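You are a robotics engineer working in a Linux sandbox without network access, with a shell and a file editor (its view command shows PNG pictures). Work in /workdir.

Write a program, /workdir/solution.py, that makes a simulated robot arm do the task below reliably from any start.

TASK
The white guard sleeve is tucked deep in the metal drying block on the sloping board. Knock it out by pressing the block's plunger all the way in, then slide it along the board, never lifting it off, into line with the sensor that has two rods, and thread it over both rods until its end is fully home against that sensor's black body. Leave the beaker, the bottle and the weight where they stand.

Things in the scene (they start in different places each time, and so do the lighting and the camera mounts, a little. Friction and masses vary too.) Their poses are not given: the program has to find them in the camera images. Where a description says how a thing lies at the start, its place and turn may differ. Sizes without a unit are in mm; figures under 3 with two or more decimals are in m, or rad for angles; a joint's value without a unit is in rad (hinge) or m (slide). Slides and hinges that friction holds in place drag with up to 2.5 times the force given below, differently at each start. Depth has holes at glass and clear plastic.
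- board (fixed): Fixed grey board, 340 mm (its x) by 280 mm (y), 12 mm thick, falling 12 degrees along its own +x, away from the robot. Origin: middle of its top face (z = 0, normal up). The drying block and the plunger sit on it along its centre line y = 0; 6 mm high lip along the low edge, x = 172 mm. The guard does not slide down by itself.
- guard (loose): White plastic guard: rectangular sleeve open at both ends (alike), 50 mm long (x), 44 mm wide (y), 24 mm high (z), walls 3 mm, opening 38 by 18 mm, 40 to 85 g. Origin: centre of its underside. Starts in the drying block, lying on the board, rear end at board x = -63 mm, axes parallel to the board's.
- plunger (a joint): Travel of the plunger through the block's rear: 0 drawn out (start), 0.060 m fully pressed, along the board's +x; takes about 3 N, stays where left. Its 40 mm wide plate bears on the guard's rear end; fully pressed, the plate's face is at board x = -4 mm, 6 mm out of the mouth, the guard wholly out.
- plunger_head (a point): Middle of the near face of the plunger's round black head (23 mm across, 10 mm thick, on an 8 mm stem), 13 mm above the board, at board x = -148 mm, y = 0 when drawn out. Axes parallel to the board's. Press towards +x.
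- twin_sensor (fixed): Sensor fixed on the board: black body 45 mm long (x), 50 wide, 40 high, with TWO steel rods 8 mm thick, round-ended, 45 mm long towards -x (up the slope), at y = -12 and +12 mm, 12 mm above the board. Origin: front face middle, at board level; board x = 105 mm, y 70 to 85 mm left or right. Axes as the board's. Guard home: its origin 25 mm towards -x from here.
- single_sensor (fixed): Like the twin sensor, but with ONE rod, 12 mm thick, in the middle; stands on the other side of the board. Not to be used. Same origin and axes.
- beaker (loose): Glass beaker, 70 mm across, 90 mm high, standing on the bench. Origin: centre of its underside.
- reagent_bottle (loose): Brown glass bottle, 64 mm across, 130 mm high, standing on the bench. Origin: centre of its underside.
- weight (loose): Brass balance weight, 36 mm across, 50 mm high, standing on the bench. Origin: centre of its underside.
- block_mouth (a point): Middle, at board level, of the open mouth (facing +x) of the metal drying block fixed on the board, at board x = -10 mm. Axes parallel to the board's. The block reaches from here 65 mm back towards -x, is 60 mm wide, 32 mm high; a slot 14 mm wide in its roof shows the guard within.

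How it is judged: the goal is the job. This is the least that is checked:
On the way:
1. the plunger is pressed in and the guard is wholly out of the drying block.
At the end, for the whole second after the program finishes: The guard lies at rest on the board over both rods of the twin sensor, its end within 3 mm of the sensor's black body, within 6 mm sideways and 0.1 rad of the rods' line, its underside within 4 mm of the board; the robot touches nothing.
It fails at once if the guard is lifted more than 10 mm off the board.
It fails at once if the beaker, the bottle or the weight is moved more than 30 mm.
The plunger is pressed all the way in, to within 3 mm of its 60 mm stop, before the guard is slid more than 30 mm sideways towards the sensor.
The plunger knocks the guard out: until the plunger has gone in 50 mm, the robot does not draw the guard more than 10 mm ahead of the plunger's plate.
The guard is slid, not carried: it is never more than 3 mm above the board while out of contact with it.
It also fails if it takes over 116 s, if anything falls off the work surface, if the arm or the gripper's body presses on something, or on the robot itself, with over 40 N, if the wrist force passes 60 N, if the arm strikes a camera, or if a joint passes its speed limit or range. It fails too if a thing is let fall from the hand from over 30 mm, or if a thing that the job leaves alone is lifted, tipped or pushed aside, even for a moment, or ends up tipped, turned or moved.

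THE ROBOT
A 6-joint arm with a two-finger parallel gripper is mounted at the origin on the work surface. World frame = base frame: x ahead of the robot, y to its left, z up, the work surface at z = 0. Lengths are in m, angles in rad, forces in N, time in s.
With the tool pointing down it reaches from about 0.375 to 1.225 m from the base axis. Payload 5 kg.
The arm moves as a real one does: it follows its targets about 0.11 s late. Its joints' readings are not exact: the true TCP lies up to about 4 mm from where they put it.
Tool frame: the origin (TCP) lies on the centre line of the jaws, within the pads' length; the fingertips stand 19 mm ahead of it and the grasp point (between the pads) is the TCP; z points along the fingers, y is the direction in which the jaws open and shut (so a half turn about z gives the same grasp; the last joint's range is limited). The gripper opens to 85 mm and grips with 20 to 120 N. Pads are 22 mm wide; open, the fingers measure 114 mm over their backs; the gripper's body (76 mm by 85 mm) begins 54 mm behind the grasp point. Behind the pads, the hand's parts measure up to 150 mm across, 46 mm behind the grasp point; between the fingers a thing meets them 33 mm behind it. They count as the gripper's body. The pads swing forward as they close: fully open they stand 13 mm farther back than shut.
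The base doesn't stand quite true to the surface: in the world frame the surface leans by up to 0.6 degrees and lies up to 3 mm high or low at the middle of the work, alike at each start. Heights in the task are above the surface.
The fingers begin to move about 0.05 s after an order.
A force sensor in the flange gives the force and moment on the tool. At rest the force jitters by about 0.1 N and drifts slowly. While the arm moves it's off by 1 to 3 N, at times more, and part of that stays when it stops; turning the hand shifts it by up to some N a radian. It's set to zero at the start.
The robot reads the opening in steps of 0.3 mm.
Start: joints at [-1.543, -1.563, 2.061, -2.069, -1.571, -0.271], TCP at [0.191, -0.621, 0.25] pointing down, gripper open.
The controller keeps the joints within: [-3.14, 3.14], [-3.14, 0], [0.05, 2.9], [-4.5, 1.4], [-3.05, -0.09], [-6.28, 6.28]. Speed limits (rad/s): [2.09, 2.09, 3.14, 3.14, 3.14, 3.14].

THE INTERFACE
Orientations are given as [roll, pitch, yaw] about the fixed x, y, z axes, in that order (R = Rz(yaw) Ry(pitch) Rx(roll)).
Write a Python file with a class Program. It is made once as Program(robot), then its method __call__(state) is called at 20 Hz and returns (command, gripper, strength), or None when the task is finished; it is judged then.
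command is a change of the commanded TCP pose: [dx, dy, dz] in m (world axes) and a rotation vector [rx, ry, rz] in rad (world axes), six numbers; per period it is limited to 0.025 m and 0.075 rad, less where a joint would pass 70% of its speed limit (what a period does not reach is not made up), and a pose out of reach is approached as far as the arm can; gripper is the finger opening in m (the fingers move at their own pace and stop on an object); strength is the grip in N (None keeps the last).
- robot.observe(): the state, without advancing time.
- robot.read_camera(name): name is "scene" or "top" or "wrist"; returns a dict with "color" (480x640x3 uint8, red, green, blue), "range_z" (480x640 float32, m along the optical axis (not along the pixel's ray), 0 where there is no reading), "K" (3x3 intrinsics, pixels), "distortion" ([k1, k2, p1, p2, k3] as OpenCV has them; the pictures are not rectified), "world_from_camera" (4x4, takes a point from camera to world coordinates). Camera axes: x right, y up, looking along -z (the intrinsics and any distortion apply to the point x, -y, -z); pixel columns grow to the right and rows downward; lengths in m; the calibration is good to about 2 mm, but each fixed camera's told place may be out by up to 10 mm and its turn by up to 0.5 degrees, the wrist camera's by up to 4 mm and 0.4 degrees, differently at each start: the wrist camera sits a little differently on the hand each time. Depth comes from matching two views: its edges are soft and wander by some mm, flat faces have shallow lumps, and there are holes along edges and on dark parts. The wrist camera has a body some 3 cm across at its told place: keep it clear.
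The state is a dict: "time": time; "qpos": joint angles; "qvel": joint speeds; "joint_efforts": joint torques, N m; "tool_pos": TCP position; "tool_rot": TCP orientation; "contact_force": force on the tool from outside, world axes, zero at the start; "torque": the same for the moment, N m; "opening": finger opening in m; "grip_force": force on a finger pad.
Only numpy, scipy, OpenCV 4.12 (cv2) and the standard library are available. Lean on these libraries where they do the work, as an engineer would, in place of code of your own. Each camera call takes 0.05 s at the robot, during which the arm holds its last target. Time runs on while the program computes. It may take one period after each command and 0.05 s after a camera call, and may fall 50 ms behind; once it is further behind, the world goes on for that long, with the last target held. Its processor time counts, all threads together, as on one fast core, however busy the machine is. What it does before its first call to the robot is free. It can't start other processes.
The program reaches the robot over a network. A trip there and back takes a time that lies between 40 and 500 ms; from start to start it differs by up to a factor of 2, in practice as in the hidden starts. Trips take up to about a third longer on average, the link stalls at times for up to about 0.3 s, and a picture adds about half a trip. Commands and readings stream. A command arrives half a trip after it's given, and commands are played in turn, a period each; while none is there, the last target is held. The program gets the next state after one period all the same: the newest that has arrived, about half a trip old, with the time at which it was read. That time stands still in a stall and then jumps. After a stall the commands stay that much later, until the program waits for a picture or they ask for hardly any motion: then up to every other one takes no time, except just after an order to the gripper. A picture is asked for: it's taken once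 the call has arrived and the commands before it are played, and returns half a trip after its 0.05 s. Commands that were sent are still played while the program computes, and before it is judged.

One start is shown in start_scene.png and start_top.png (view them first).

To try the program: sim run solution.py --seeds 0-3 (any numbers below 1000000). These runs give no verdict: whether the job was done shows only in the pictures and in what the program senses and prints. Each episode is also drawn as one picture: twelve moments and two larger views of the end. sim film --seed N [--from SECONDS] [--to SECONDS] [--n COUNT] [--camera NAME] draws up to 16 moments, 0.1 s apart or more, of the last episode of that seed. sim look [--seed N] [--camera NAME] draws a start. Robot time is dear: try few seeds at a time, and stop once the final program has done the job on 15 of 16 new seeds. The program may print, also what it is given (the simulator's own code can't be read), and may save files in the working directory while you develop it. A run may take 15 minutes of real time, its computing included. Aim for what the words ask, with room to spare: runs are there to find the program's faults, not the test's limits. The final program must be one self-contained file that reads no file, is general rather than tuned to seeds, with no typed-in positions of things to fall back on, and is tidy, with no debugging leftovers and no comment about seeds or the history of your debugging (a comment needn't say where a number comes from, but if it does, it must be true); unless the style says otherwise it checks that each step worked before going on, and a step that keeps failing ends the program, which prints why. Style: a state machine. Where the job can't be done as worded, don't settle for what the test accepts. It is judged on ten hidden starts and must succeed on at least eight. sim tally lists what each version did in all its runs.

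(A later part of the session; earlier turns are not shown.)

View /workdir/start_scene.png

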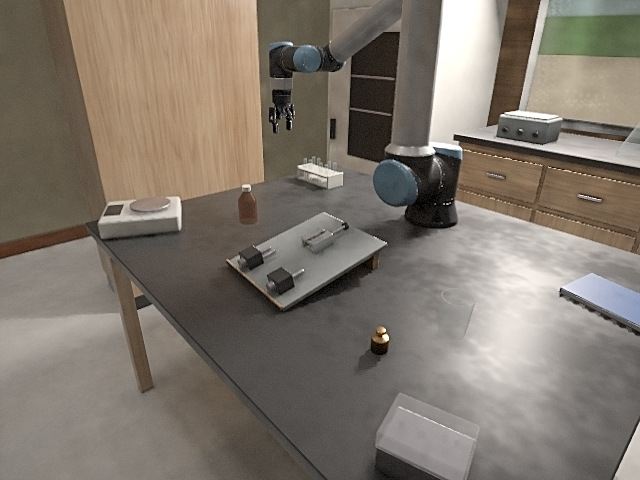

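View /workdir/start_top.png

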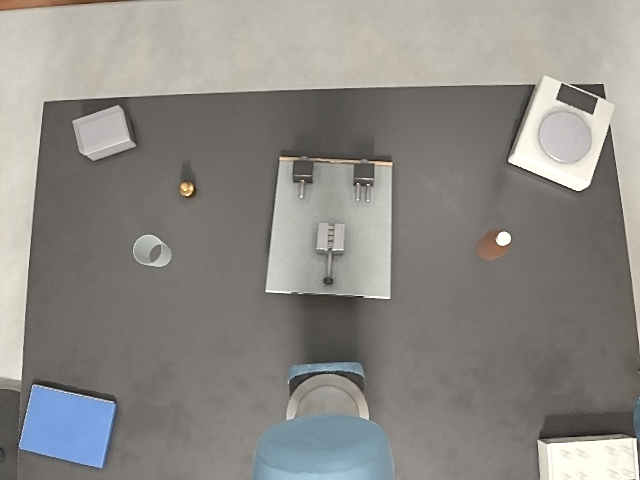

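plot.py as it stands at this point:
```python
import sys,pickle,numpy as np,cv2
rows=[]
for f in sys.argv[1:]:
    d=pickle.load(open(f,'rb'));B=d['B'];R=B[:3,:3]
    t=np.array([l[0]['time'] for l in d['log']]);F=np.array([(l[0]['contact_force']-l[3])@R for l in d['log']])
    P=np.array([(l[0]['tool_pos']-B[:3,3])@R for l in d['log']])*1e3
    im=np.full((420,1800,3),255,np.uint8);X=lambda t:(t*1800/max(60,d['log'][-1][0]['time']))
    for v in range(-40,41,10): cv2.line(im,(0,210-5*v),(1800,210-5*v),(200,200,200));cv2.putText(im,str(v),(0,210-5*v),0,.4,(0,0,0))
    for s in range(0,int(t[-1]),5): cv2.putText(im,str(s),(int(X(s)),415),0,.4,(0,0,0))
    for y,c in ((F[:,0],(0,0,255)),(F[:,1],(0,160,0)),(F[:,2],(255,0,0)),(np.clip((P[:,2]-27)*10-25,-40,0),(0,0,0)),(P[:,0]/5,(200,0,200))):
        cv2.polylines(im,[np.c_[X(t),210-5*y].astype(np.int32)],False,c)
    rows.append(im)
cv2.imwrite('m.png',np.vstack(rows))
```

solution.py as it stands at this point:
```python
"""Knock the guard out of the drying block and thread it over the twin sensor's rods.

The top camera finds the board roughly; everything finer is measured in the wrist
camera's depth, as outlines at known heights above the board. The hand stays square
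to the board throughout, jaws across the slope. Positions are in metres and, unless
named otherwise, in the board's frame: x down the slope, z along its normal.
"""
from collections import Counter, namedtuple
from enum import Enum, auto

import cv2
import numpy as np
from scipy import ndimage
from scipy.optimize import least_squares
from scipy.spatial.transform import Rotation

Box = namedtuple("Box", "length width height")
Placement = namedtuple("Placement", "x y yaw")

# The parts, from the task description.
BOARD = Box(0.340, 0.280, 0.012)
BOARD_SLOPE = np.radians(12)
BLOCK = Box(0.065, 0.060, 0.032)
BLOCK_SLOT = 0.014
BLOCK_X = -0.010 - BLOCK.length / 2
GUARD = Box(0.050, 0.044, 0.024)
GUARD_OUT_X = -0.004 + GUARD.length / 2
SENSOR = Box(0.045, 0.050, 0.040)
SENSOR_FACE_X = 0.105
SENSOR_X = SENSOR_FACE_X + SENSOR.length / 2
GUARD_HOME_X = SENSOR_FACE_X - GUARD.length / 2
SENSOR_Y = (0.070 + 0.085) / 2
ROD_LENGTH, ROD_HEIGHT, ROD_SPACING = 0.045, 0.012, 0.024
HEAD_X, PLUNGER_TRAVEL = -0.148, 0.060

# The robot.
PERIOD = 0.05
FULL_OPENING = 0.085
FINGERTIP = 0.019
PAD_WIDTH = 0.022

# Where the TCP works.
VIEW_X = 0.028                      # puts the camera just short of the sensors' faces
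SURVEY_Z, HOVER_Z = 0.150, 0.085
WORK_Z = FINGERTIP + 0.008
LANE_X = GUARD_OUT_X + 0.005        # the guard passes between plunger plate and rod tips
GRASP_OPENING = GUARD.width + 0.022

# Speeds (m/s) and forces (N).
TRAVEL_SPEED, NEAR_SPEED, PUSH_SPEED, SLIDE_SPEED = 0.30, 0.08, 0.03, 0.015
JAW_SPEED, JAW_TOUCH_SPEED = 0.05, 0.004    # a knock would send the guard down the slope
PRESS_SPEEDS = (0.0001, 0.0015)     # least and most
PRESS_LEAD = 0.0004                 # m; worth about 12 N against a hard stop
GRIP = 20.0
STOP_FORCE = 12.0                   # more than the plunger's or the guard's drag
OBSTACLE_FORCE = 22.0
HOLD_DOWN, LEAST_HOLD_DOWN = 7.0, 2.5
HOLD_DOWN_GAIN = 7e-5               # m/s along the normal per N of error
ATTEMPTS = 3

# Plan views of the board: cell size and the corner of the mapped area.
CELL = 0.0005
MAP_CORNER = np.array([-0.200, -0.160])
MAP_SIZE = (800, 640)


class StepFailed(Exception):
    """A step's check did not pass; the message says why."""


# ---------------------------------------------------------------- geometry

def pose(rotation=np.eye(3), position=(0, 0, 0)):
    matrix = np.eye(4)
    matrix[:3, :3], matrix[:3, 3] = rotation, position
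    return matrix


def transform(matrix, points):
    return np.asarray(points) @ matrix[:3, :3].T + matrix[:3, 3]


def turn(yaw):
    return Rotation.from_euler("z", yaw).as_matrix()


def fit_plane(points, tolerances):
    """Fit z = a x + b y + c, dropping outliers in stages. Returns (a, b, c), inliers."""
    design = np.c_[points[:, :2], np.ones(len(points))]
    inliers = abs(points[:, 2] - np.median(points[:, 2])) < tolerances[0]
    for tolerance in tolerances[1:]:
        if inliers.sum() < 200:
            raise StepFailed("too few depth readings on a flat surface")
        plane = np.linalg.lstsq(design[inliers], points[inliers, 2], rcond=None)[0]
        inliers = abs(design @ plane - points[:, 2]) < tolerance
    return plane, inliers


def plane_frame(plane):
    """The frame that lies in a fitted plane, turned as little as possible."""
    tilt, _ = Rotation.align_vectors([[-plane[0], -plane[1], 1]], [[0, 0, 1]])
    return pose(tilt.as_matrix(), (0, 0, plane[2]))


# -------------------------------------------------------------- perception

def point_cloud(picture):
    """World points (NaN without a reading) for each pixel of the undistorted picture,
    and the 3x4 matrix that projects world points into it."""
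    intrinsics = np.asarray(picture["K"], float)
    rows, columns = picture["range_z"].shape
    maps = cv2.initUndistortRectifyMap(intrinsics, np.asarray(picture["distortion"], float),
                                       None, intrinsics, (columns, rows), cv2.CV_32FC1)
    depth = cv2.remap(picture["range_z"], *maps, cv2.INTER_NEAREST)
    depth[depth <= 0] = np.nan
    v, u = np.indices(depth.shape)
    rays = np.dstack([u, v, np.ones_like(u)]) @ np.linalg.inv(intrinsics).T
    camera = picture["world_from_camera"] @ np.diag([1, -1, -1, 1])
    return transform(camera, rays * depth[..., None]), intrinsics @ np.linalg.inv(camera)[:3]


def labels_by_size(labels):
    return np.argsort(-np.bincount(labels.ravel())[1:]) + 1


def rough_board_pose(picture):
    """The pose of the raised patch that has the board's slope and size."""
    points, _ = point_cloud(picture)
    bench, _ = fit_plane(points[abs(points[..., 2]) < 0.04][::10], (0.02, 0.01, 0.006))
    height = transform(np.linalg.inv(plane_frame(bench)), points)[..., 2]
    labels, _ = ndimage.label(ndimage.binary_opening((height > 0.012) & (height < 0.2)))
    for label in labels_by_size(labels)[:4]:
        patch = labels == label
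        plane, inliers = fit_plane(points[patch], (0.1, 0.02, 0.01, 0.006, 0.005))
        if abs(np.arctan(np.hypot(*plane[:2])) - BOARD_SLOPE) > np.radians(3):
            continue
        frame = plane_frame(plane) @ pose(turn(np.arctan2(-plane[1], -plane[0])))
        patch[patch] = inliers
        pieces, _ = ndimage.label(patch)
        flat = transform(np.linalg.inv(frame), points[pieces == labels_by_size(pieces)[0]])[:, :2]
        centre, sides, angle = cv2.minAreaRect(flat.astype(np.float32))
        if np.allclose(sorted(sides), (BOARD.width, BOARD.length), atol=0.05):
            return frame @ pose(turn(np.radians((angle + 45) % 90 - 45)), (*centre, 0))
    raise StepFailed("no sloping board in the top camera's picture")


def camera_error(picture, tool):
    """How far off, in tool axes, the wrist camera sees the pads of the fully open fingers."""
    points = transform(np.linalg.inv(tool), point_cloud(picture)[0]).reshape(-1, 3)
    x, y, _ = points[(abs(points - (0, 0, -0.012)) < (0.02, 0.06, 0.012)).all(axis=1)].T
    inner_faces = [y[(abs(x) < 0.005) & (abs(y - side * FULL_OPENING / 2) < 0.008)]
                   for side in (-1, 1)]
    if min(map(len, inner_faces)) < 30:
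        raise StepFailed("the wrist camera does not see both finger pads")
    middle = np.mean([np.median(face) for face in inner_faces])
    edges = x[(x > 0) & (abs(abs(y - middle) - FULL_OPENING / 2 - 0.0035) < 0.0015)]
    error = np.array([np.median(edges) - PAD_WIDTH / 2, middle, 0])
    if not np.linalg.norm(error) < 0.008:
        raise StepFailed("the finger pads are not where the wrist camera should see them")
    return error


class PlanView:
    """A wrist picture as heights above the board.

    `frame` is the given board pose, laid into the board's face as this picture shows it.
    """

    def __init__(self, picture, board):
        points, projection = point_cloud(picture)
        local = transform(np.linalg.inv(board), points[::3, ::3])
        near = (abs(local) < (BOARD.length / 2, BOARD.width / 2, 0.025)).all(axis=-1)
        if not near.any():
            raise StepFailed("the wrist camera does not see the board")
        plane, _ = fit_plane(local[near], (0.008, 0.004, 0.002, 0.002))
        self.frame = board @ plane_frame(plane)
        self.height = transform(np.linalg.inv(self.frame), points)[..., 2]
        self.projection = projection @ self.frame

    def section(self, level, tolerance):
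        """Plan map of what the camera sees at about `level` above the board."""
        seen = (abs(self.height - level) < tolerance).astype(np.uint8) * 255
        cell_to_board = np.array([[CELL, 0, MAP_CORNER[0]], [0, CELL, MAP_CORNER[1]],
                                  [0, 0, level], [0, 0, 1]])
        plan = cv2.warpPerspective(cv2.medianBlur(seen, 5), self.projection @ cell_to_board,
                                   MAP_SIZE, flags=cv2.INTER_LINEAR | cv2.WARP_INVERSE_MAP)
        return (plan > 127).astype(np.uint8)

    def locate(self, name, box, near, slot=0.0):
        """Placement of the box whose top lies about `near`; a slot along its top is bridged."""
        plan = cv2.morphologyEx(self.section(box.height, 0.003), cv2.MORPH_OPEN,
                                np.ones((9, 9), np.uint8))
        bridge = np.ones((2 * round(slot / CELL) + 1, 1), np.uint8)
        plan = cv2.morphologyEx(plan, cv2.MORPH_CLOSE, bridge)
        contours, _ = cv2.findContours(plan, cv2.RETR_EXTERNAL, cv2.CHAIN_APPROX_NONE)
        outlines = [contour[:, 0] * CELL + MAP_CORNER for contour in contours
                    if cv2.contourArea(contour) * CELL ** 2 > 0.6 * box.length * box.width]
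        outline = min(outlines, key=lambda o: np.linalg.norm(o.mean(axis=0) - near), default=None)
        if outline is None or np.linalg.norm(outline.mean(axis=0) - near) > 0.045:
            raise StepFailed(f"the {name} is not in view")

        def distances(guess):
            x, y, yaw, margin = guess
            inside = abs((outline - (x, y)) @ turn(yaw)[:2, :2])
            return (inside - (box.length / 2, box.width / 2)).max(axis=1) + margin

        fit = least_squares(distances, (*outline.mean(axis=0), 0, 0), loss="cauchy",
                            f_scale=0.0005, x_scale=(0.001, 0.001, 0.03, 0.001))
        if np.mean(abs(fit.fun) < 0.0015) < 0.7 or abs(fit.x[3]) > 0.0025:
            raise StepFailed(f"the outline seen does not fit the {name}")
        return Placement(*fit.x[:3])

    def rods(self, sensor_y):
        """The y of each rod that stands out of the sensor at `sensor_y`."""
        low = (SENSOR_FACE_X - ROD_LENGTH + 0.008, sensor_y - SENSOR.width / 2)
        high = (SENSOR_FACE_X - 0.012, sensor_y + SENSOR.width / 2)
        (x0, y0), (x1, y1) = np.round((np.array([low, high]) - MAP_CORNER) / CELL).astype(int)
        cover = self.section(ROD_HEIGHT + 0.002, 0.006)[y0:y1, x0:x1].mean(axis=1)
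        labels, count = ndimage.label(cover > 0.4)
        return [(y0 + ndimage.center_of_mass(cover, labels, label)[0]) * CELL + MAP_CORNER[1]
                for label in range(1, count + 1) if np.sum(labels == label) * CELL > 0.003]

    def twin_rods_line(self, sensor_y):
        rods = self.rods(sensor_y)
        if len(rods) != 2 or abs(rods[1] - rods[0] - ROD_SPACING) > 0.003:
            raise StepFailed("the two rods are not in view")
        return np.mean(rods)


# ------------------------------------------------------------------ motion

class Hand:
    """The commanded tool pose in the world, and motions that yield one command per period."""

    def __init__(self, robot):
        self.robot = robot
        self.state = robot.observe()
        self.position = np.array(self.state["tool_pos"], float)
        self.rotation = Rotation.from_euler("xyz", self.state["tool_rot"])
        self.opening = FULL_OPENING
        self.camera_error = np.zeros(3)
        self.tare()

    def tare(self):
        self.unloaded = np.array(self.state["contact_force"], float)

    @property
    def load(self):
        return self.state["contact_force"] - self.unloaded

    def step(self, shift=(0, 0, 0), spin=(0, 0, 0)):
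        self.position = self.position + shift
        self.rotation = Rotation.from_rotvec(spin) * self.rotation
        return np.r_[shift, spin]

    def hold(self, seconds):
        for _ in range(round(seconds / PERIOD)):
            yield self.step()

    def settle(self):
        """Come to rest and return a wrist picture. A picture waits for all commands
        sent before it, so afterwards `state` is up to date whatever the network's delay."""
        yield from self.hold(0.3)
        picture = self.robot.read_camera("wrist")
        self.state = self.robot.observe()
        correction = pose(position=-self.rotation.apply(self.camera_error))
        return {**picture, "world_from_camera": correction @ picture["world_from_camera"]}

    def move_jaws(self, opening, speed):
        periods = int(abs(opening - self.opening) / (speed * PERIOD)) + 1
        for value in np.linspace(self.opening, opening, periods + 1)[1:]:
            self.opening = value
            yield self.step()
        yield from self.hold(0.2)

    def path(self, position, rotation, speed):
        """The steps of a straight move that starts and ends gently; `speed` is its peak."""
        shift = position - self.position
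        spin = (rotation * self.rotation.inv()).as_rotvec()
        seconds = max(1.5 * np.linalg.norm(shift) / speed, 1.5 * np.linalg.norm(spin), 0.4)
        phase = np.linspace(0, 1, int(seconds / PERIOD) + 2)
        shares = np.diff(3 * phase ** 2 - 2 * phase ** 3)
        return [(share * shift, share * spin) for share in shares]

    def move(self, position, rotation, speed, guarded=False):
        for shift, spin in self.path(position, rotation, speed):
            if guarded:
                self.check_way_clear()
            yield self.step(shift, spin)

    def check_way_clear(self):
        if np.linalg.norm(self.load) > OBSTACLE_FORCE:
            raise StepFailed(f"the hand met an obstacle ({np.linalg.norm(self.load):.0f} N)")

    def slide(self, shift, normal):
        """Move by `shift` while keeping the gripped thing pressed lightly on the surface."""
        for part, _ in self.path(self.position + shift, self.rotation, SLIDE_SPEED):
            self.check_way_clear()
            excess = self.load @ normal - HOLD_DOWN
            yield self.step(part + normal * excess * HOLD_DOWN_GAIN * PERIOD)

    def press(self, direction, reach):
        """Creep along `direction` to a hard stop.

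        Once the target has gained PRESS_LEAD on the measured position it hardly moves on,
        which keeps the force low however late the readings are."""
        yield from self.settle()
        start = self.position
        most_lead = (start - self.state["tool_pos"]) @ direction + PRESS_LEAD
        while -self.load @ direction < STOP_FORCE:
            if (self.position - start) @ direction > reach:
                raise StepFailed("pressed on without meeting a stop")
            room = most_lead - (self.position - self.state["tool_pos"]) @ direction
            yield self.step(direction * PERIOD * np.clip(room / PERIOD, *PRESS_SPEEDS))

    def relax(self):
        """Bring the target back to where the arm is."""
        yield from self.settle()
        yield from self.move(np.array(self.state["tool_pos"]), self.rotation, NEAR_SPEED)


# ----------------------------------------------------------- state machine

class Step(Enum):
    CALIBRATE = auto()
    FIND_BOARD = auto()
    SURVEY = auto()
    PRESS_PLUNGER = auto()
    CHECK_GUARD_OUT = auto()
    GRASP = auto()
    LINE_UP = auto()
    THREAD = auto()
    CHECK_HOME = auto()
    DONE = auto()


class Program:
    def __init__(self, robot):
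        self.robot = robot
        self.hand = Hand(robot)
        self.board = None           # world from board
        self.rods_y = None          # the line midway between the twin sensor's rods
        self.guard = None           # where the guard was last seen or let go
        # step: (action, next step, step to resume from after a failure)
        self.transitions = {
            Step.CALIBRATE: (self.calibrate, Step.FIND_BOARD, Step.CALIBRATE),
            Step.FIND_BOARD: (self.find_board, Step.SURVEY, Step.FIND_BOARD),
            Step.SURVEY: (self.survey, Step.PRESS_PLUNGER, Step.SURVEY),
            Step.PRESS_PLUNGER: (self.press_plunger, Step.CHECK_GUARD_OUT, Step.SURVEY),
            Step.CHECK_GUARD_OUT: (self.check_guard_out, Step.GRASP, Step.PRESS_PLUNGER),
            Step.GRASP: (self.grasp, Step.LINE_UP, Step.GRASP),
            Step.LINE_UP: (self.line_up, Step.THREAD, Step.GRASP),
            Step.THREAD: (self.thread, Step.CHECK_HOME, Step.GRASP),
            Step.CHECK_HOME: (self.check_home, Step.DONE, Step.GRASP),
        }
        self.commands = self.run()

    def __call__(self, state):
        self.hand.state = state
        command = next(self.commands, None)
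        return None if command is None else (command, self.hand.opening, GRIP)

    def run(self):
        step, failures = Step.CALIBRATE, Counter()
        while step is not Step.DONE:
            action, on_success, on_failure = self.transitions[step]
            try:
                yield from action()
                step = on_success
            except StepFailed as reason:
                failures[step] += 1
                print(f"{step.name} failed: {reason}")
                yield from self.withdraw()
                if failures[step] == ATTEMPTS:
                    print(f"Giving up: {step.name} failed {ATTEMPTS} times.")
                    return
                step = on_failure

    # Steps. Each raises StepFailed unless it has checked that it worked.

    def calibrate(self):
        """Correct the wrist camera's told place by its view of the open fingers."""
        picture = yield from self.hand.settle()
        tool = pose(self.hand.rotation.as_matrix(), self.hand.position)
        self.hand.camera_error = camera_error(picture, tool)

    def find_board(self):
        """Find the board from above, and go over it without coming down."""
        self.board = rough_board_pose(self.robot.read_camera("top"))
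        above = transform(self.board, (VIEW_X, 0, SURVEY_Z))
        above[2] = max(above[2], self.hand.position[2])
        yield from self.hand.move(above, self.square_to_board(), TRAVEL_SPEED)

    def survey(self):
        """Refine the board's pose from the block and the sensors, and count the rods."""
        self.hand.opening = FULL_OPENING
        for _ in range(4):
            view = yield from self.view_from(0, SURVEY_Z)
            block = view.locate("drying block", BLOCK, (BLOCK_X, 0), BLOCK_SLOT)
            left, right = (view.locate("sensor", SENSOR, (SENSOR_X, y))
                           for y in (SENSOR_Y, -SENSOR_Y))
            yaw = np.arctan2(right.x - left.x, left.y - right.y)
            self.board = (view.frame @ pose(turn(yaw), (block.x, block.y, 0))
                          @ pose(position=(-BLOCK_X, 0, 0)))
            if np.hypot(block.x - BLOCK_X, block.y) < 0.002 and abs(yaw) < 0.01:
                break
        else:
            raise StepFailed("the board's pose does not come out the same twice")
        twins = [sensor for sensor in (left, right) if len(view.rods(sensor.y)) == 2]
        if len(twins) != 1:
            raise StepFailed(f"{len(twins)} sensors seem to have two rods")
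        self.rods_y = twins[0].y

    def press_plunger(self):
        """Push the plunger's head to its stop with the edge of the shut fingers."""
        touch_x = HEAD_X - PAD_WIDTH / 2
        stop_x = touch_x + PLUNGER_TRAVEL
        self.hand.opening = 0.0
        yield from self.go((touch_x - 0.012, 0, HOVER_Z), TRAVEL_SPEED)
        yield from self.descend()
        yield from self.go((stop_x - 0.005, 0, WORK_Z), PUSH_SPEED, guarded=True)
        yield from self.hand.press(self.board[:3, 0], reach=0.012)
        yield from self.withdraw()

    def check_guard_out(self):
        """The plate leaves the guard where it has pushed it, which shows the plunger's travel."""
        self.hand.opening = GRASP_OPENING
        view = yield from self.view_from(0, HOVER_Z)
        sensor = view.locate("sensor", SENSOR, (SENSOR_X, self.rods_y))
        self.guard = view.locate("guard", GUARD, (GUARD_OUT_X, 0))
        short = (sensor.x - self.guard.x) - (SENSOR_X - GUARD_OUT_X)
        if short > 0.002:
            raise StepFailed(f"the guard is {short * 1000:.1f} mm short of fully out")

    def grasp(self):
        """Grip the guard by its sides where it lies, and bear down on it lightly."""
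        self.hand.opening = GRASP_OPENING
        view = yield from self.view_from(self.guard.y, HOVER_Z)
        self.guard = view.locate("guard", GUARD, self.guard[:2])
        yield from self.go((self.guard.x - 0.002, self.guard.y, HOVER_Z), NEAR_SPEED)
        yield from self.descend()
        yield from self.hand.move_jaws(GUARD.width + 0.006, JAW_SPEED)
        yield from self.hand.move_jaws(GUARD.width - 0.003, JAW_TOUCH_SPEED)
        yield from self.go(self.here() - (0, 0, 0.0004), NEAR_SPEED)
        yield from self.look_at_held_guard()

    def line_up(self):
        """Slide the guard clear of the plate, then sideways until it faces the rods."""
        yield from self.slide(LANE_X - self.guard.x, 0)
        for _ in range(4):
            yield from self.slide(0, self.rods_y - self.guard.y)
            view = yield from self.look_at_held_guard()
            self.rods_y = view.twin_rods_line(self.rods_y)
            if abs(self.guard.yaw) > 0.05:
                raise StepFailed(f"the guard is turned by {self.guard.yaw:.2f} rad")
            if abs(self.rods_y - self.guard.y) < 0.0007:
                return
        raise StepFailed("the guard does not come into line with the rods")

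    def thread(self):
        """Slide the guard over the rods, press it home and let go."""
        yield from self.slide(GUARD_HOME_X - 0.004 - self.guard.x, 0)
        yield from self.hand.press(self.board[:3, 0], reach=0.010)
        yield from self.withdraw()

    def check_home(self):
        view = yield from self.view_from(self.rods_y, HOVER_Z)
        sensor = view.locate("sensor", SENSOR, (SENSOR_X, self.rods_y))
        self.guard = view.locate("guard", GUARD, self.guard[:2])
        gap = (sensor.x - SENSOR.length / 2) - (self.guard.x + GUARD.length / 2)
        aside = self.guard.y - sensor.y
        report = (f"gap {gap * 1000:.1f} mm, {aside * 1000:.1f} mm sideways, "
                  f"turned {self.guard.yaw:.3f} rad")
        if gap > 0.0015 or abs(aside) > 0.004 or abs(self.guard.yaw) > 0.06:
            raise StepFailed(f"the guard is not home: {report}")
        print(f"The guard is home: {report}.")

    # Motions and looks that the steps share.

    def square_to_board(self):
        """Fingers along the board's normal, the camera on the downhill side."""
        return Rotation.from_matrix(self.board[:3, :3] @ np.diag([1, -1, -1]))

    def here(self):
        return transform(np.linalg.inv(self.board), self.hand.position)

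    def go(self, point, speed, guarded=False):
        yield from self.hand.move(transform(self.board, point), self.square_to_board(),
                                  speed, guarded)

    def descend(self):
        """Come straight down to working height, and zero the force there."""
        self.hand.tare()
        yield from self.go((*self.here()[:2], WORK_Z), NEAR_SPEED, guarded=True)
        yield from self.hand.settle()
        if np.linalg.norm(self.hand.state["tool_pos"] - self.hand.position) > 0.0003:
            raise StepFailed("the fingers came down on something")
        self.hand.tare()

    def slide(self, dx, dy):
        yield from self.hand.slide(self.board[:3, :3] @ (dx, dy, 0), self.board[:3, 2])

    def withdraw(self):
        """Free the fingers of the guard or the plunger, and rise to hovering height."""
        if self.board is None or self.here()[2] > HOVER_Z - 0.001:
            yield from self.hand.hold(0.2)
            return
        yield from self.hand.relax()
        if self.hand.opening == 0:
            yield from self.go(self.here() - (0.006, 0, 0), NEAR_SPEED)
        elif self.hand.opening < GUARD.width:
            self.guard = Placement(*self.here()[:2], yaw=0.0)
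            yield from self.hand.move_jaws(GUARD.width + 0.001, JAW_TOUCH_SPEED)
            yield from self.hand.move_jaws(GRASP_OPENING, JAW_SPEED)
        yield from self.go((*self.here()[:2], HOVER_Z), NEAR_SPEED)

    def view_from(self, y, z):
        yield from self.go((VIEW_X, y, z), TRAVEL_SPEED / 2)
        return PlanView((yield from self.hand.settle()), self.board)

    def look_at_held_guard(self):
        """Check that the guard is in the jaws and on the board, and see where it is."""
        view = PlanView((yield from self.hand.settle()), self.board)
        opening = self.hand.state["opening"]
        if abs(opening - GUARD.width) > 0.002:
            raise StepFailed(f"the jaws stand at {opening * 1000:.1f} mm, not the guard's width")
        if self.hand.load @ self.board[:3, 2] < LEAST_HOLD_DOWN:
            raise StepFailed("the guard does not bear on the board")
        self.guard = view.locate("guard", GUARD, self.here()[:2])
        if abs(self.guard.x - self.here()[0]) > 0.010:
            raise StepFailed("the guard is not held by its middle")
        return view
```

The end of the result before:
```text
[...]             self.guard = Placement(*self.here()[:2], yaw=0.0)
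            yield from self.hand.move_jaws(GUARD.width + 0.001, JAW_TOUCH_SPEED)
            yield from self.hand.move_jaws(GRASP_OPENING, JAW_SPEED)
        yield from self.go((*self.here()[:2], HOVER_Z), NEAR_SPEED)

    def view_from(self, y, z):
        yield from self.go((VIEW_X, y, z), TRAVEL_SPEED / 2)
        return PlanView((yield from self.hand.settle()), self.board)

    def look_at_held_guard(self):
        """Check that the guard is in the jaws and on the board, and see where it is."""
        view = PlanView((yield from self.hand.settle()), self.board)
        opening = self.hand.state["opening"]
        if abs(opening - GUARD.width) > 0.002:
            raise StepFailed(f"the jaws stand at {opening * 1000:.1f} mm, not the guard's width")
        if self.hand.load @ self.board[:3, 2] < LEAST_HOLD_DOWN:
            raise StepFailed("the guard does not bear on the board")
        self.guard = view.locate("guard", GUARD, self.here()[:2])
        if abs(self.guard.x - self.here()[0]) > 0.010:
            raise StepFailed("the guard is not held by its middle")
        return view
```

```bash
cd /workdir; python3 - <<'E'
s=open('solution.py').read()
def rep(a,b):
    global s
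    assert s.count(a)==1,a
    s=s.replace(a,b)
rep("GUARD_HOME_X = SENSOR_FACE_X - GUARD.length / 2\n","")
rep('''        self.guard = None  ''','''        self.home_x = None          # the guard's x when it touches that sensor's body
        self.guard = None  ''')
rep('''        self.rods_y = twins[0].y
''','''        self.rods_y = twins[0].y
        self.home_x = twins[0].x - (SENSOR.length + GUARD.length) / 2
''')
rep("GUARD_HOME_X - 0.004 - self.guard.x","self.home_x - 0.003 - self.guard.x")
rep("yield from self.hold(0.3)","yield from self.hold(0.45)")
open('solution.py','w').write(s)
E
sim run solution.py --seeds 100-103
```

```text
seed 100: ran (59.41 s, 0.71 s of it while the program computed)
  peaks (forces smoothed over 0.04 s; joint_speed as a share of its limit): {'wrist_N': 20.47, 'joint_speed': 0.28}
  printed:
    The guard is home: gap -0.1 mm, -0.1 mm sideways, turned -0.003 rad.
seed 101: ran (59.14 s, 0.86 s of it while the program computed)
  peaks (forces smoothed over 0.04 s; joint_speed as a share of its limit): {'wrist_N': 20.98, 'joint_speed': 0.27}
  printed:
    The guard is home: gap -0.5 mm, -0.6 mm sideways, turned 0.002 rad.
seed 102: ran (66.83 s, 0.53 s of it while the program computed)
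  peaks (forces smoothed over 0.04 s; joint_speed as a share of its limit): {'wrist_N': 18.3, 'joint_speed': 0.28}
  printed:
    CHECK_GUARD_OUT failed: the guard is not in view
    CHECK_GUARD_OUT failed: the guard is not in view
    CHECK_GUARD_OUT failed: the guard is not in view
    Giving up: CHECK_GUARD_OUT failed 3 times.
seed 103: ran (68.63 s, 0.31 s of it while the program computed)
  peaks (forces smoothed over 0.04 s; joint_speed as a share of its limit): {'wrist_N': 16.7, 'joint_speed': 0.27}
  printed:
    CHECK_GUARD_OUT failed: the guard is not in view
    CHECK_GUARD_OUT failed: the guard is not in view
    CHECK_GUARD_OUT failed: the guard is not in view
    Giving up: CHECK_GUARD_OUT failed 3 times.
seed 100 drawn, picture: /workdir/pics/film_16_100.png
seed 101 drawn, picture: /workdir/pics/film_16_101.png
seed 102 drawn, picture: /workdir/pics/film_16_102.png
seed 103 drawn, picture: /workdir/pics/film_16_103.png
4 run
```

View /workdir/pics/film_16_102.png

```bash
cd /workdir; mkdir -p old; mv data/r_* old/; (sed 's/^ATTEMPTS = 3/ATTEMPTS = 1/' solution.py; cat dbg_tail.py) > dbg.py; sim run dbg.py --seeds 102-103; cat > v5.py <<'E'
from solution import *
import pickle,glob
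rows=[]
for f in sorted(glob.glob('data/r_*')):
    d=pickle.load(open(f,'rb'))
    im=d['pics'][-1][1]; v=PlanView(im,d['B'])
    a=cv2.applyColorMap(np.clip((np.nan_to_num(v.height)+.005)/.05*255,0,255).astype(np.uint8),cv2.COLORMAP_TURBO); a[np.isnan(v.height)]=0
    rows.append(np.hstack([im['color'][...,::-1],a]))
cv2.imwrite('m.png',np.vstack(rows))
E
python3 v5.py
```

View /workdir/m.png

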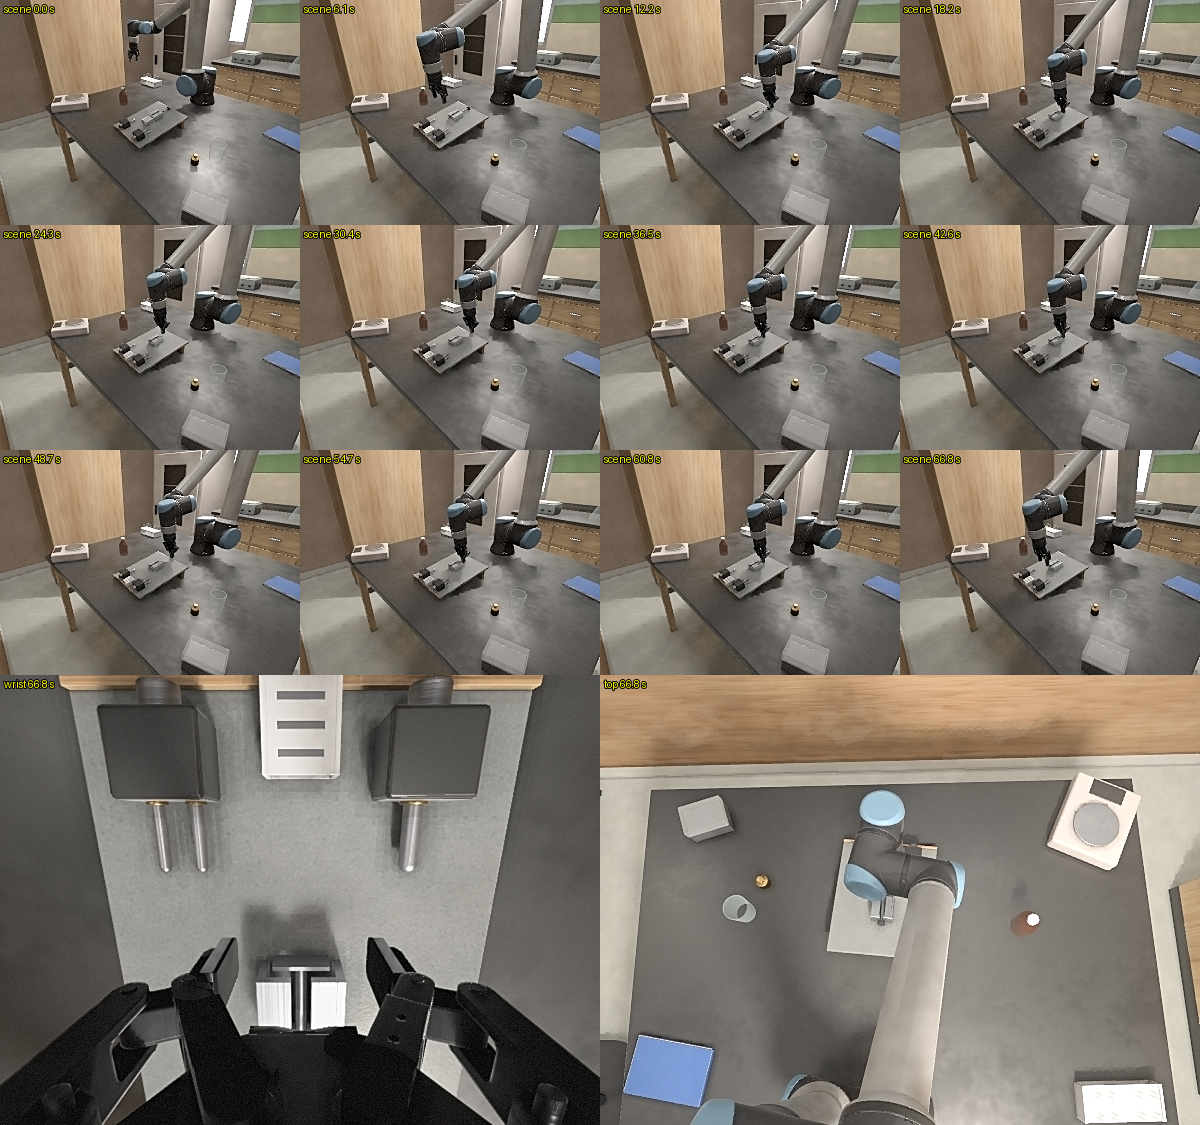

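```text
seed 102: ran (28.19 s, 0.3 s of it while the program computed)
  peaks (forces smoothed over 0.04 s; joint_speed as a share of its limit): {'wrist_N': 18.35, 'joint_speed': 0.28}
  printed:
    0.0 CALIBRATE rods_y None
    0.7 FIND_BOARD rods_y None
    5.2 SURVEY rods_y None
       sensor 115.0 71.1   sensor 113.0 -73.5   sensor 126.7 75.6   sensor 126.6 -69.08.2 PRESS_PLUNGER rods_y 0.07559884881733518
    24.2 CHECK_GUARD_OUT rods_y 0.07559884881733518
       sensor 126.6 76.0CHECK_GUARD_OUT failed: the guard is not in view
    Giving up: CHECK_GUARD_OUT failed 1 times.
    data/r_577846.pkl [ 1.2 -0.9  0. ] plunger stop -99.0 [0.57784657 0.02942725 0.0450092 ] -6.519595045623182
seed 103: ran (28.89 s, 0.38 s of it while the program computed)
  peaks (forces smoothed over 0.04 s; joint_speed as a share of its limit): {'wrist_N': 16.52, 'joint_speed': 0.27}
  printed:
    0.0 CALIBRATE rods_y None
    0.7 FIND_BOARD rods_y None
    4.6 SURVEY rods_y None
       sensor 117.4 57.6   sensor 117.5 -86.3   sensor 127.1 69.9   sensor 126.8 -74.07.7 PRESS_PLUNGER rods_y -0.07403450287406321
    24.7 CHECK_GUARD_OUT rods_y -0.07403450287406321
       sensor 126.7 -73.0CHECK_GUARD_OUT failed: the guard is not in view
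    Giving up: CHECK_GUARD_OUT failed 1 times.
    data/r_524645.pkl [-1.8  1.5  0. ] plunger stop -98.3 [ 0.52464526 -0.14101985  0.04756138] 11.519442357155572
seed 102 drawn, picture: /workdir/pics/film_18_102.png
seed 103 drawn, picture: /workdir/pics/film_18_103.png
2 run
```

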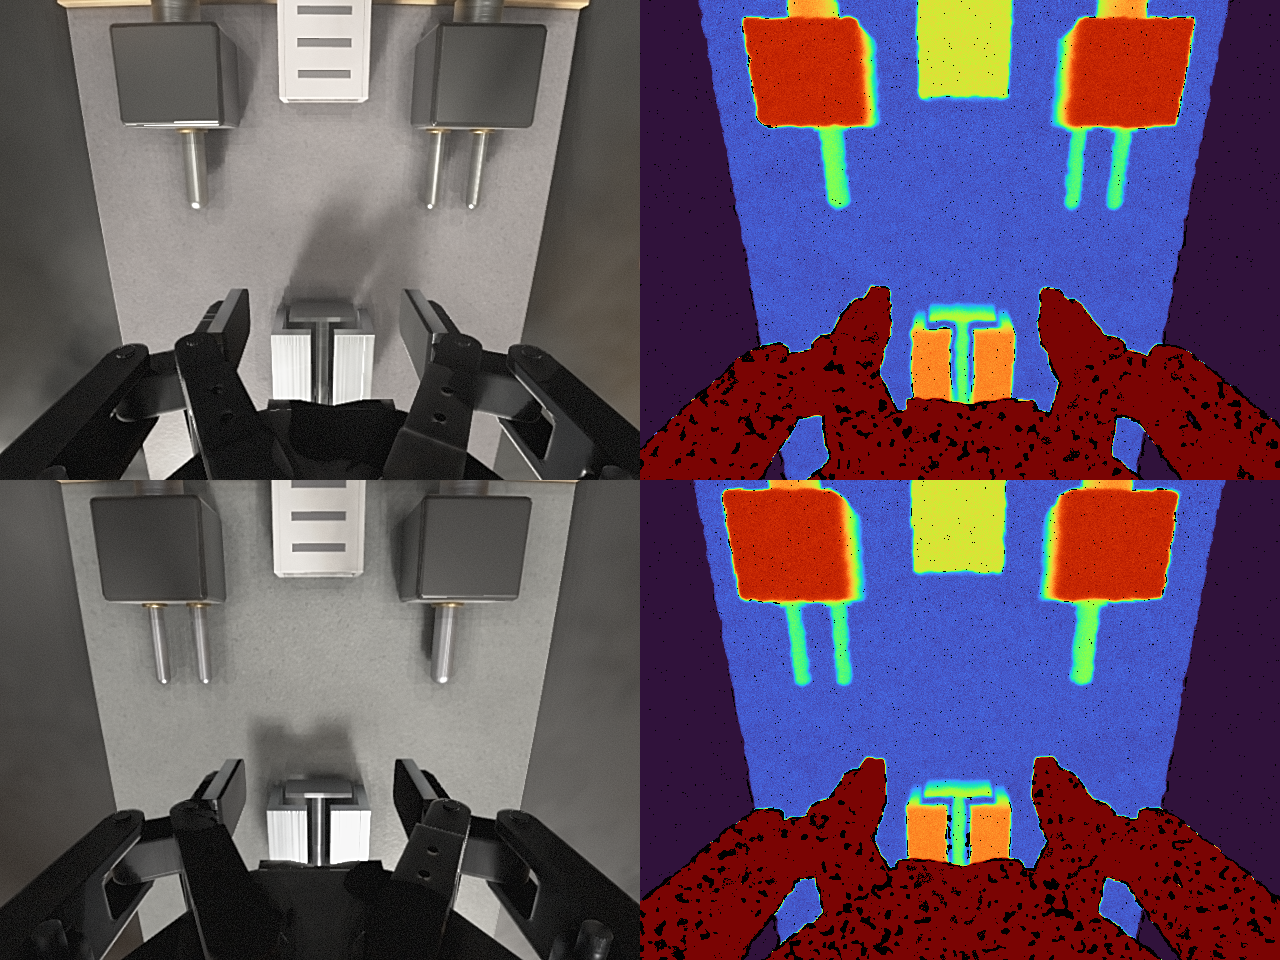

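```bash
cd /workdir; sim film --seed 102 --from 11.5 --to 19 --n 16 --camera wrist; python3 plot.py data/r_*
```

```text
picture: /workdir/pics/part_0_102.png
```

View /workdir/pics/part_0_102.png

```bash
cd /workdir; sim film --seed 102 --from 12 --to 18 --n 16 --camera scene;  sim film --seed 103 --from 12 --to 19.5 --n 16 --camera scene
```

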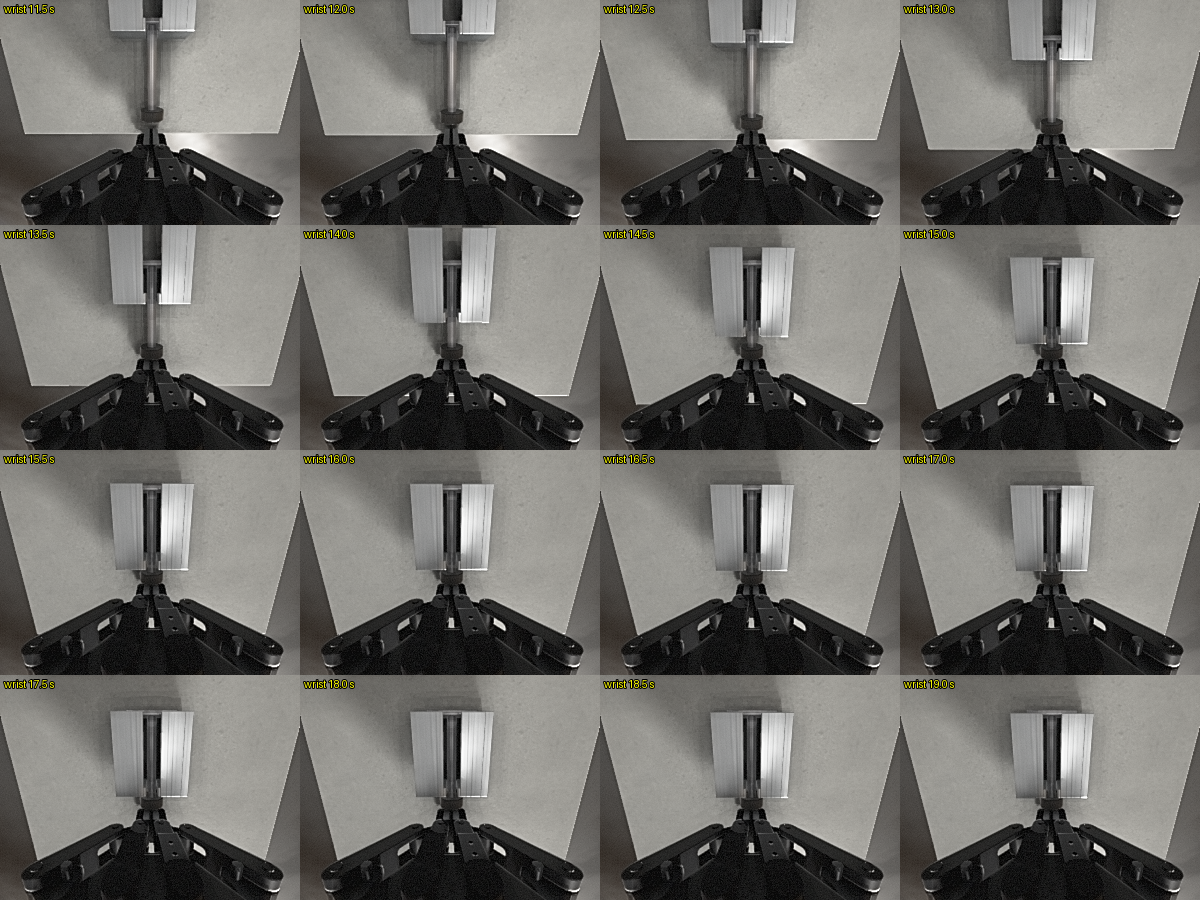

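```text
picture: /workdir/pics/part_1_102.png
picture: /workdir/pics/part_2_103.png
```

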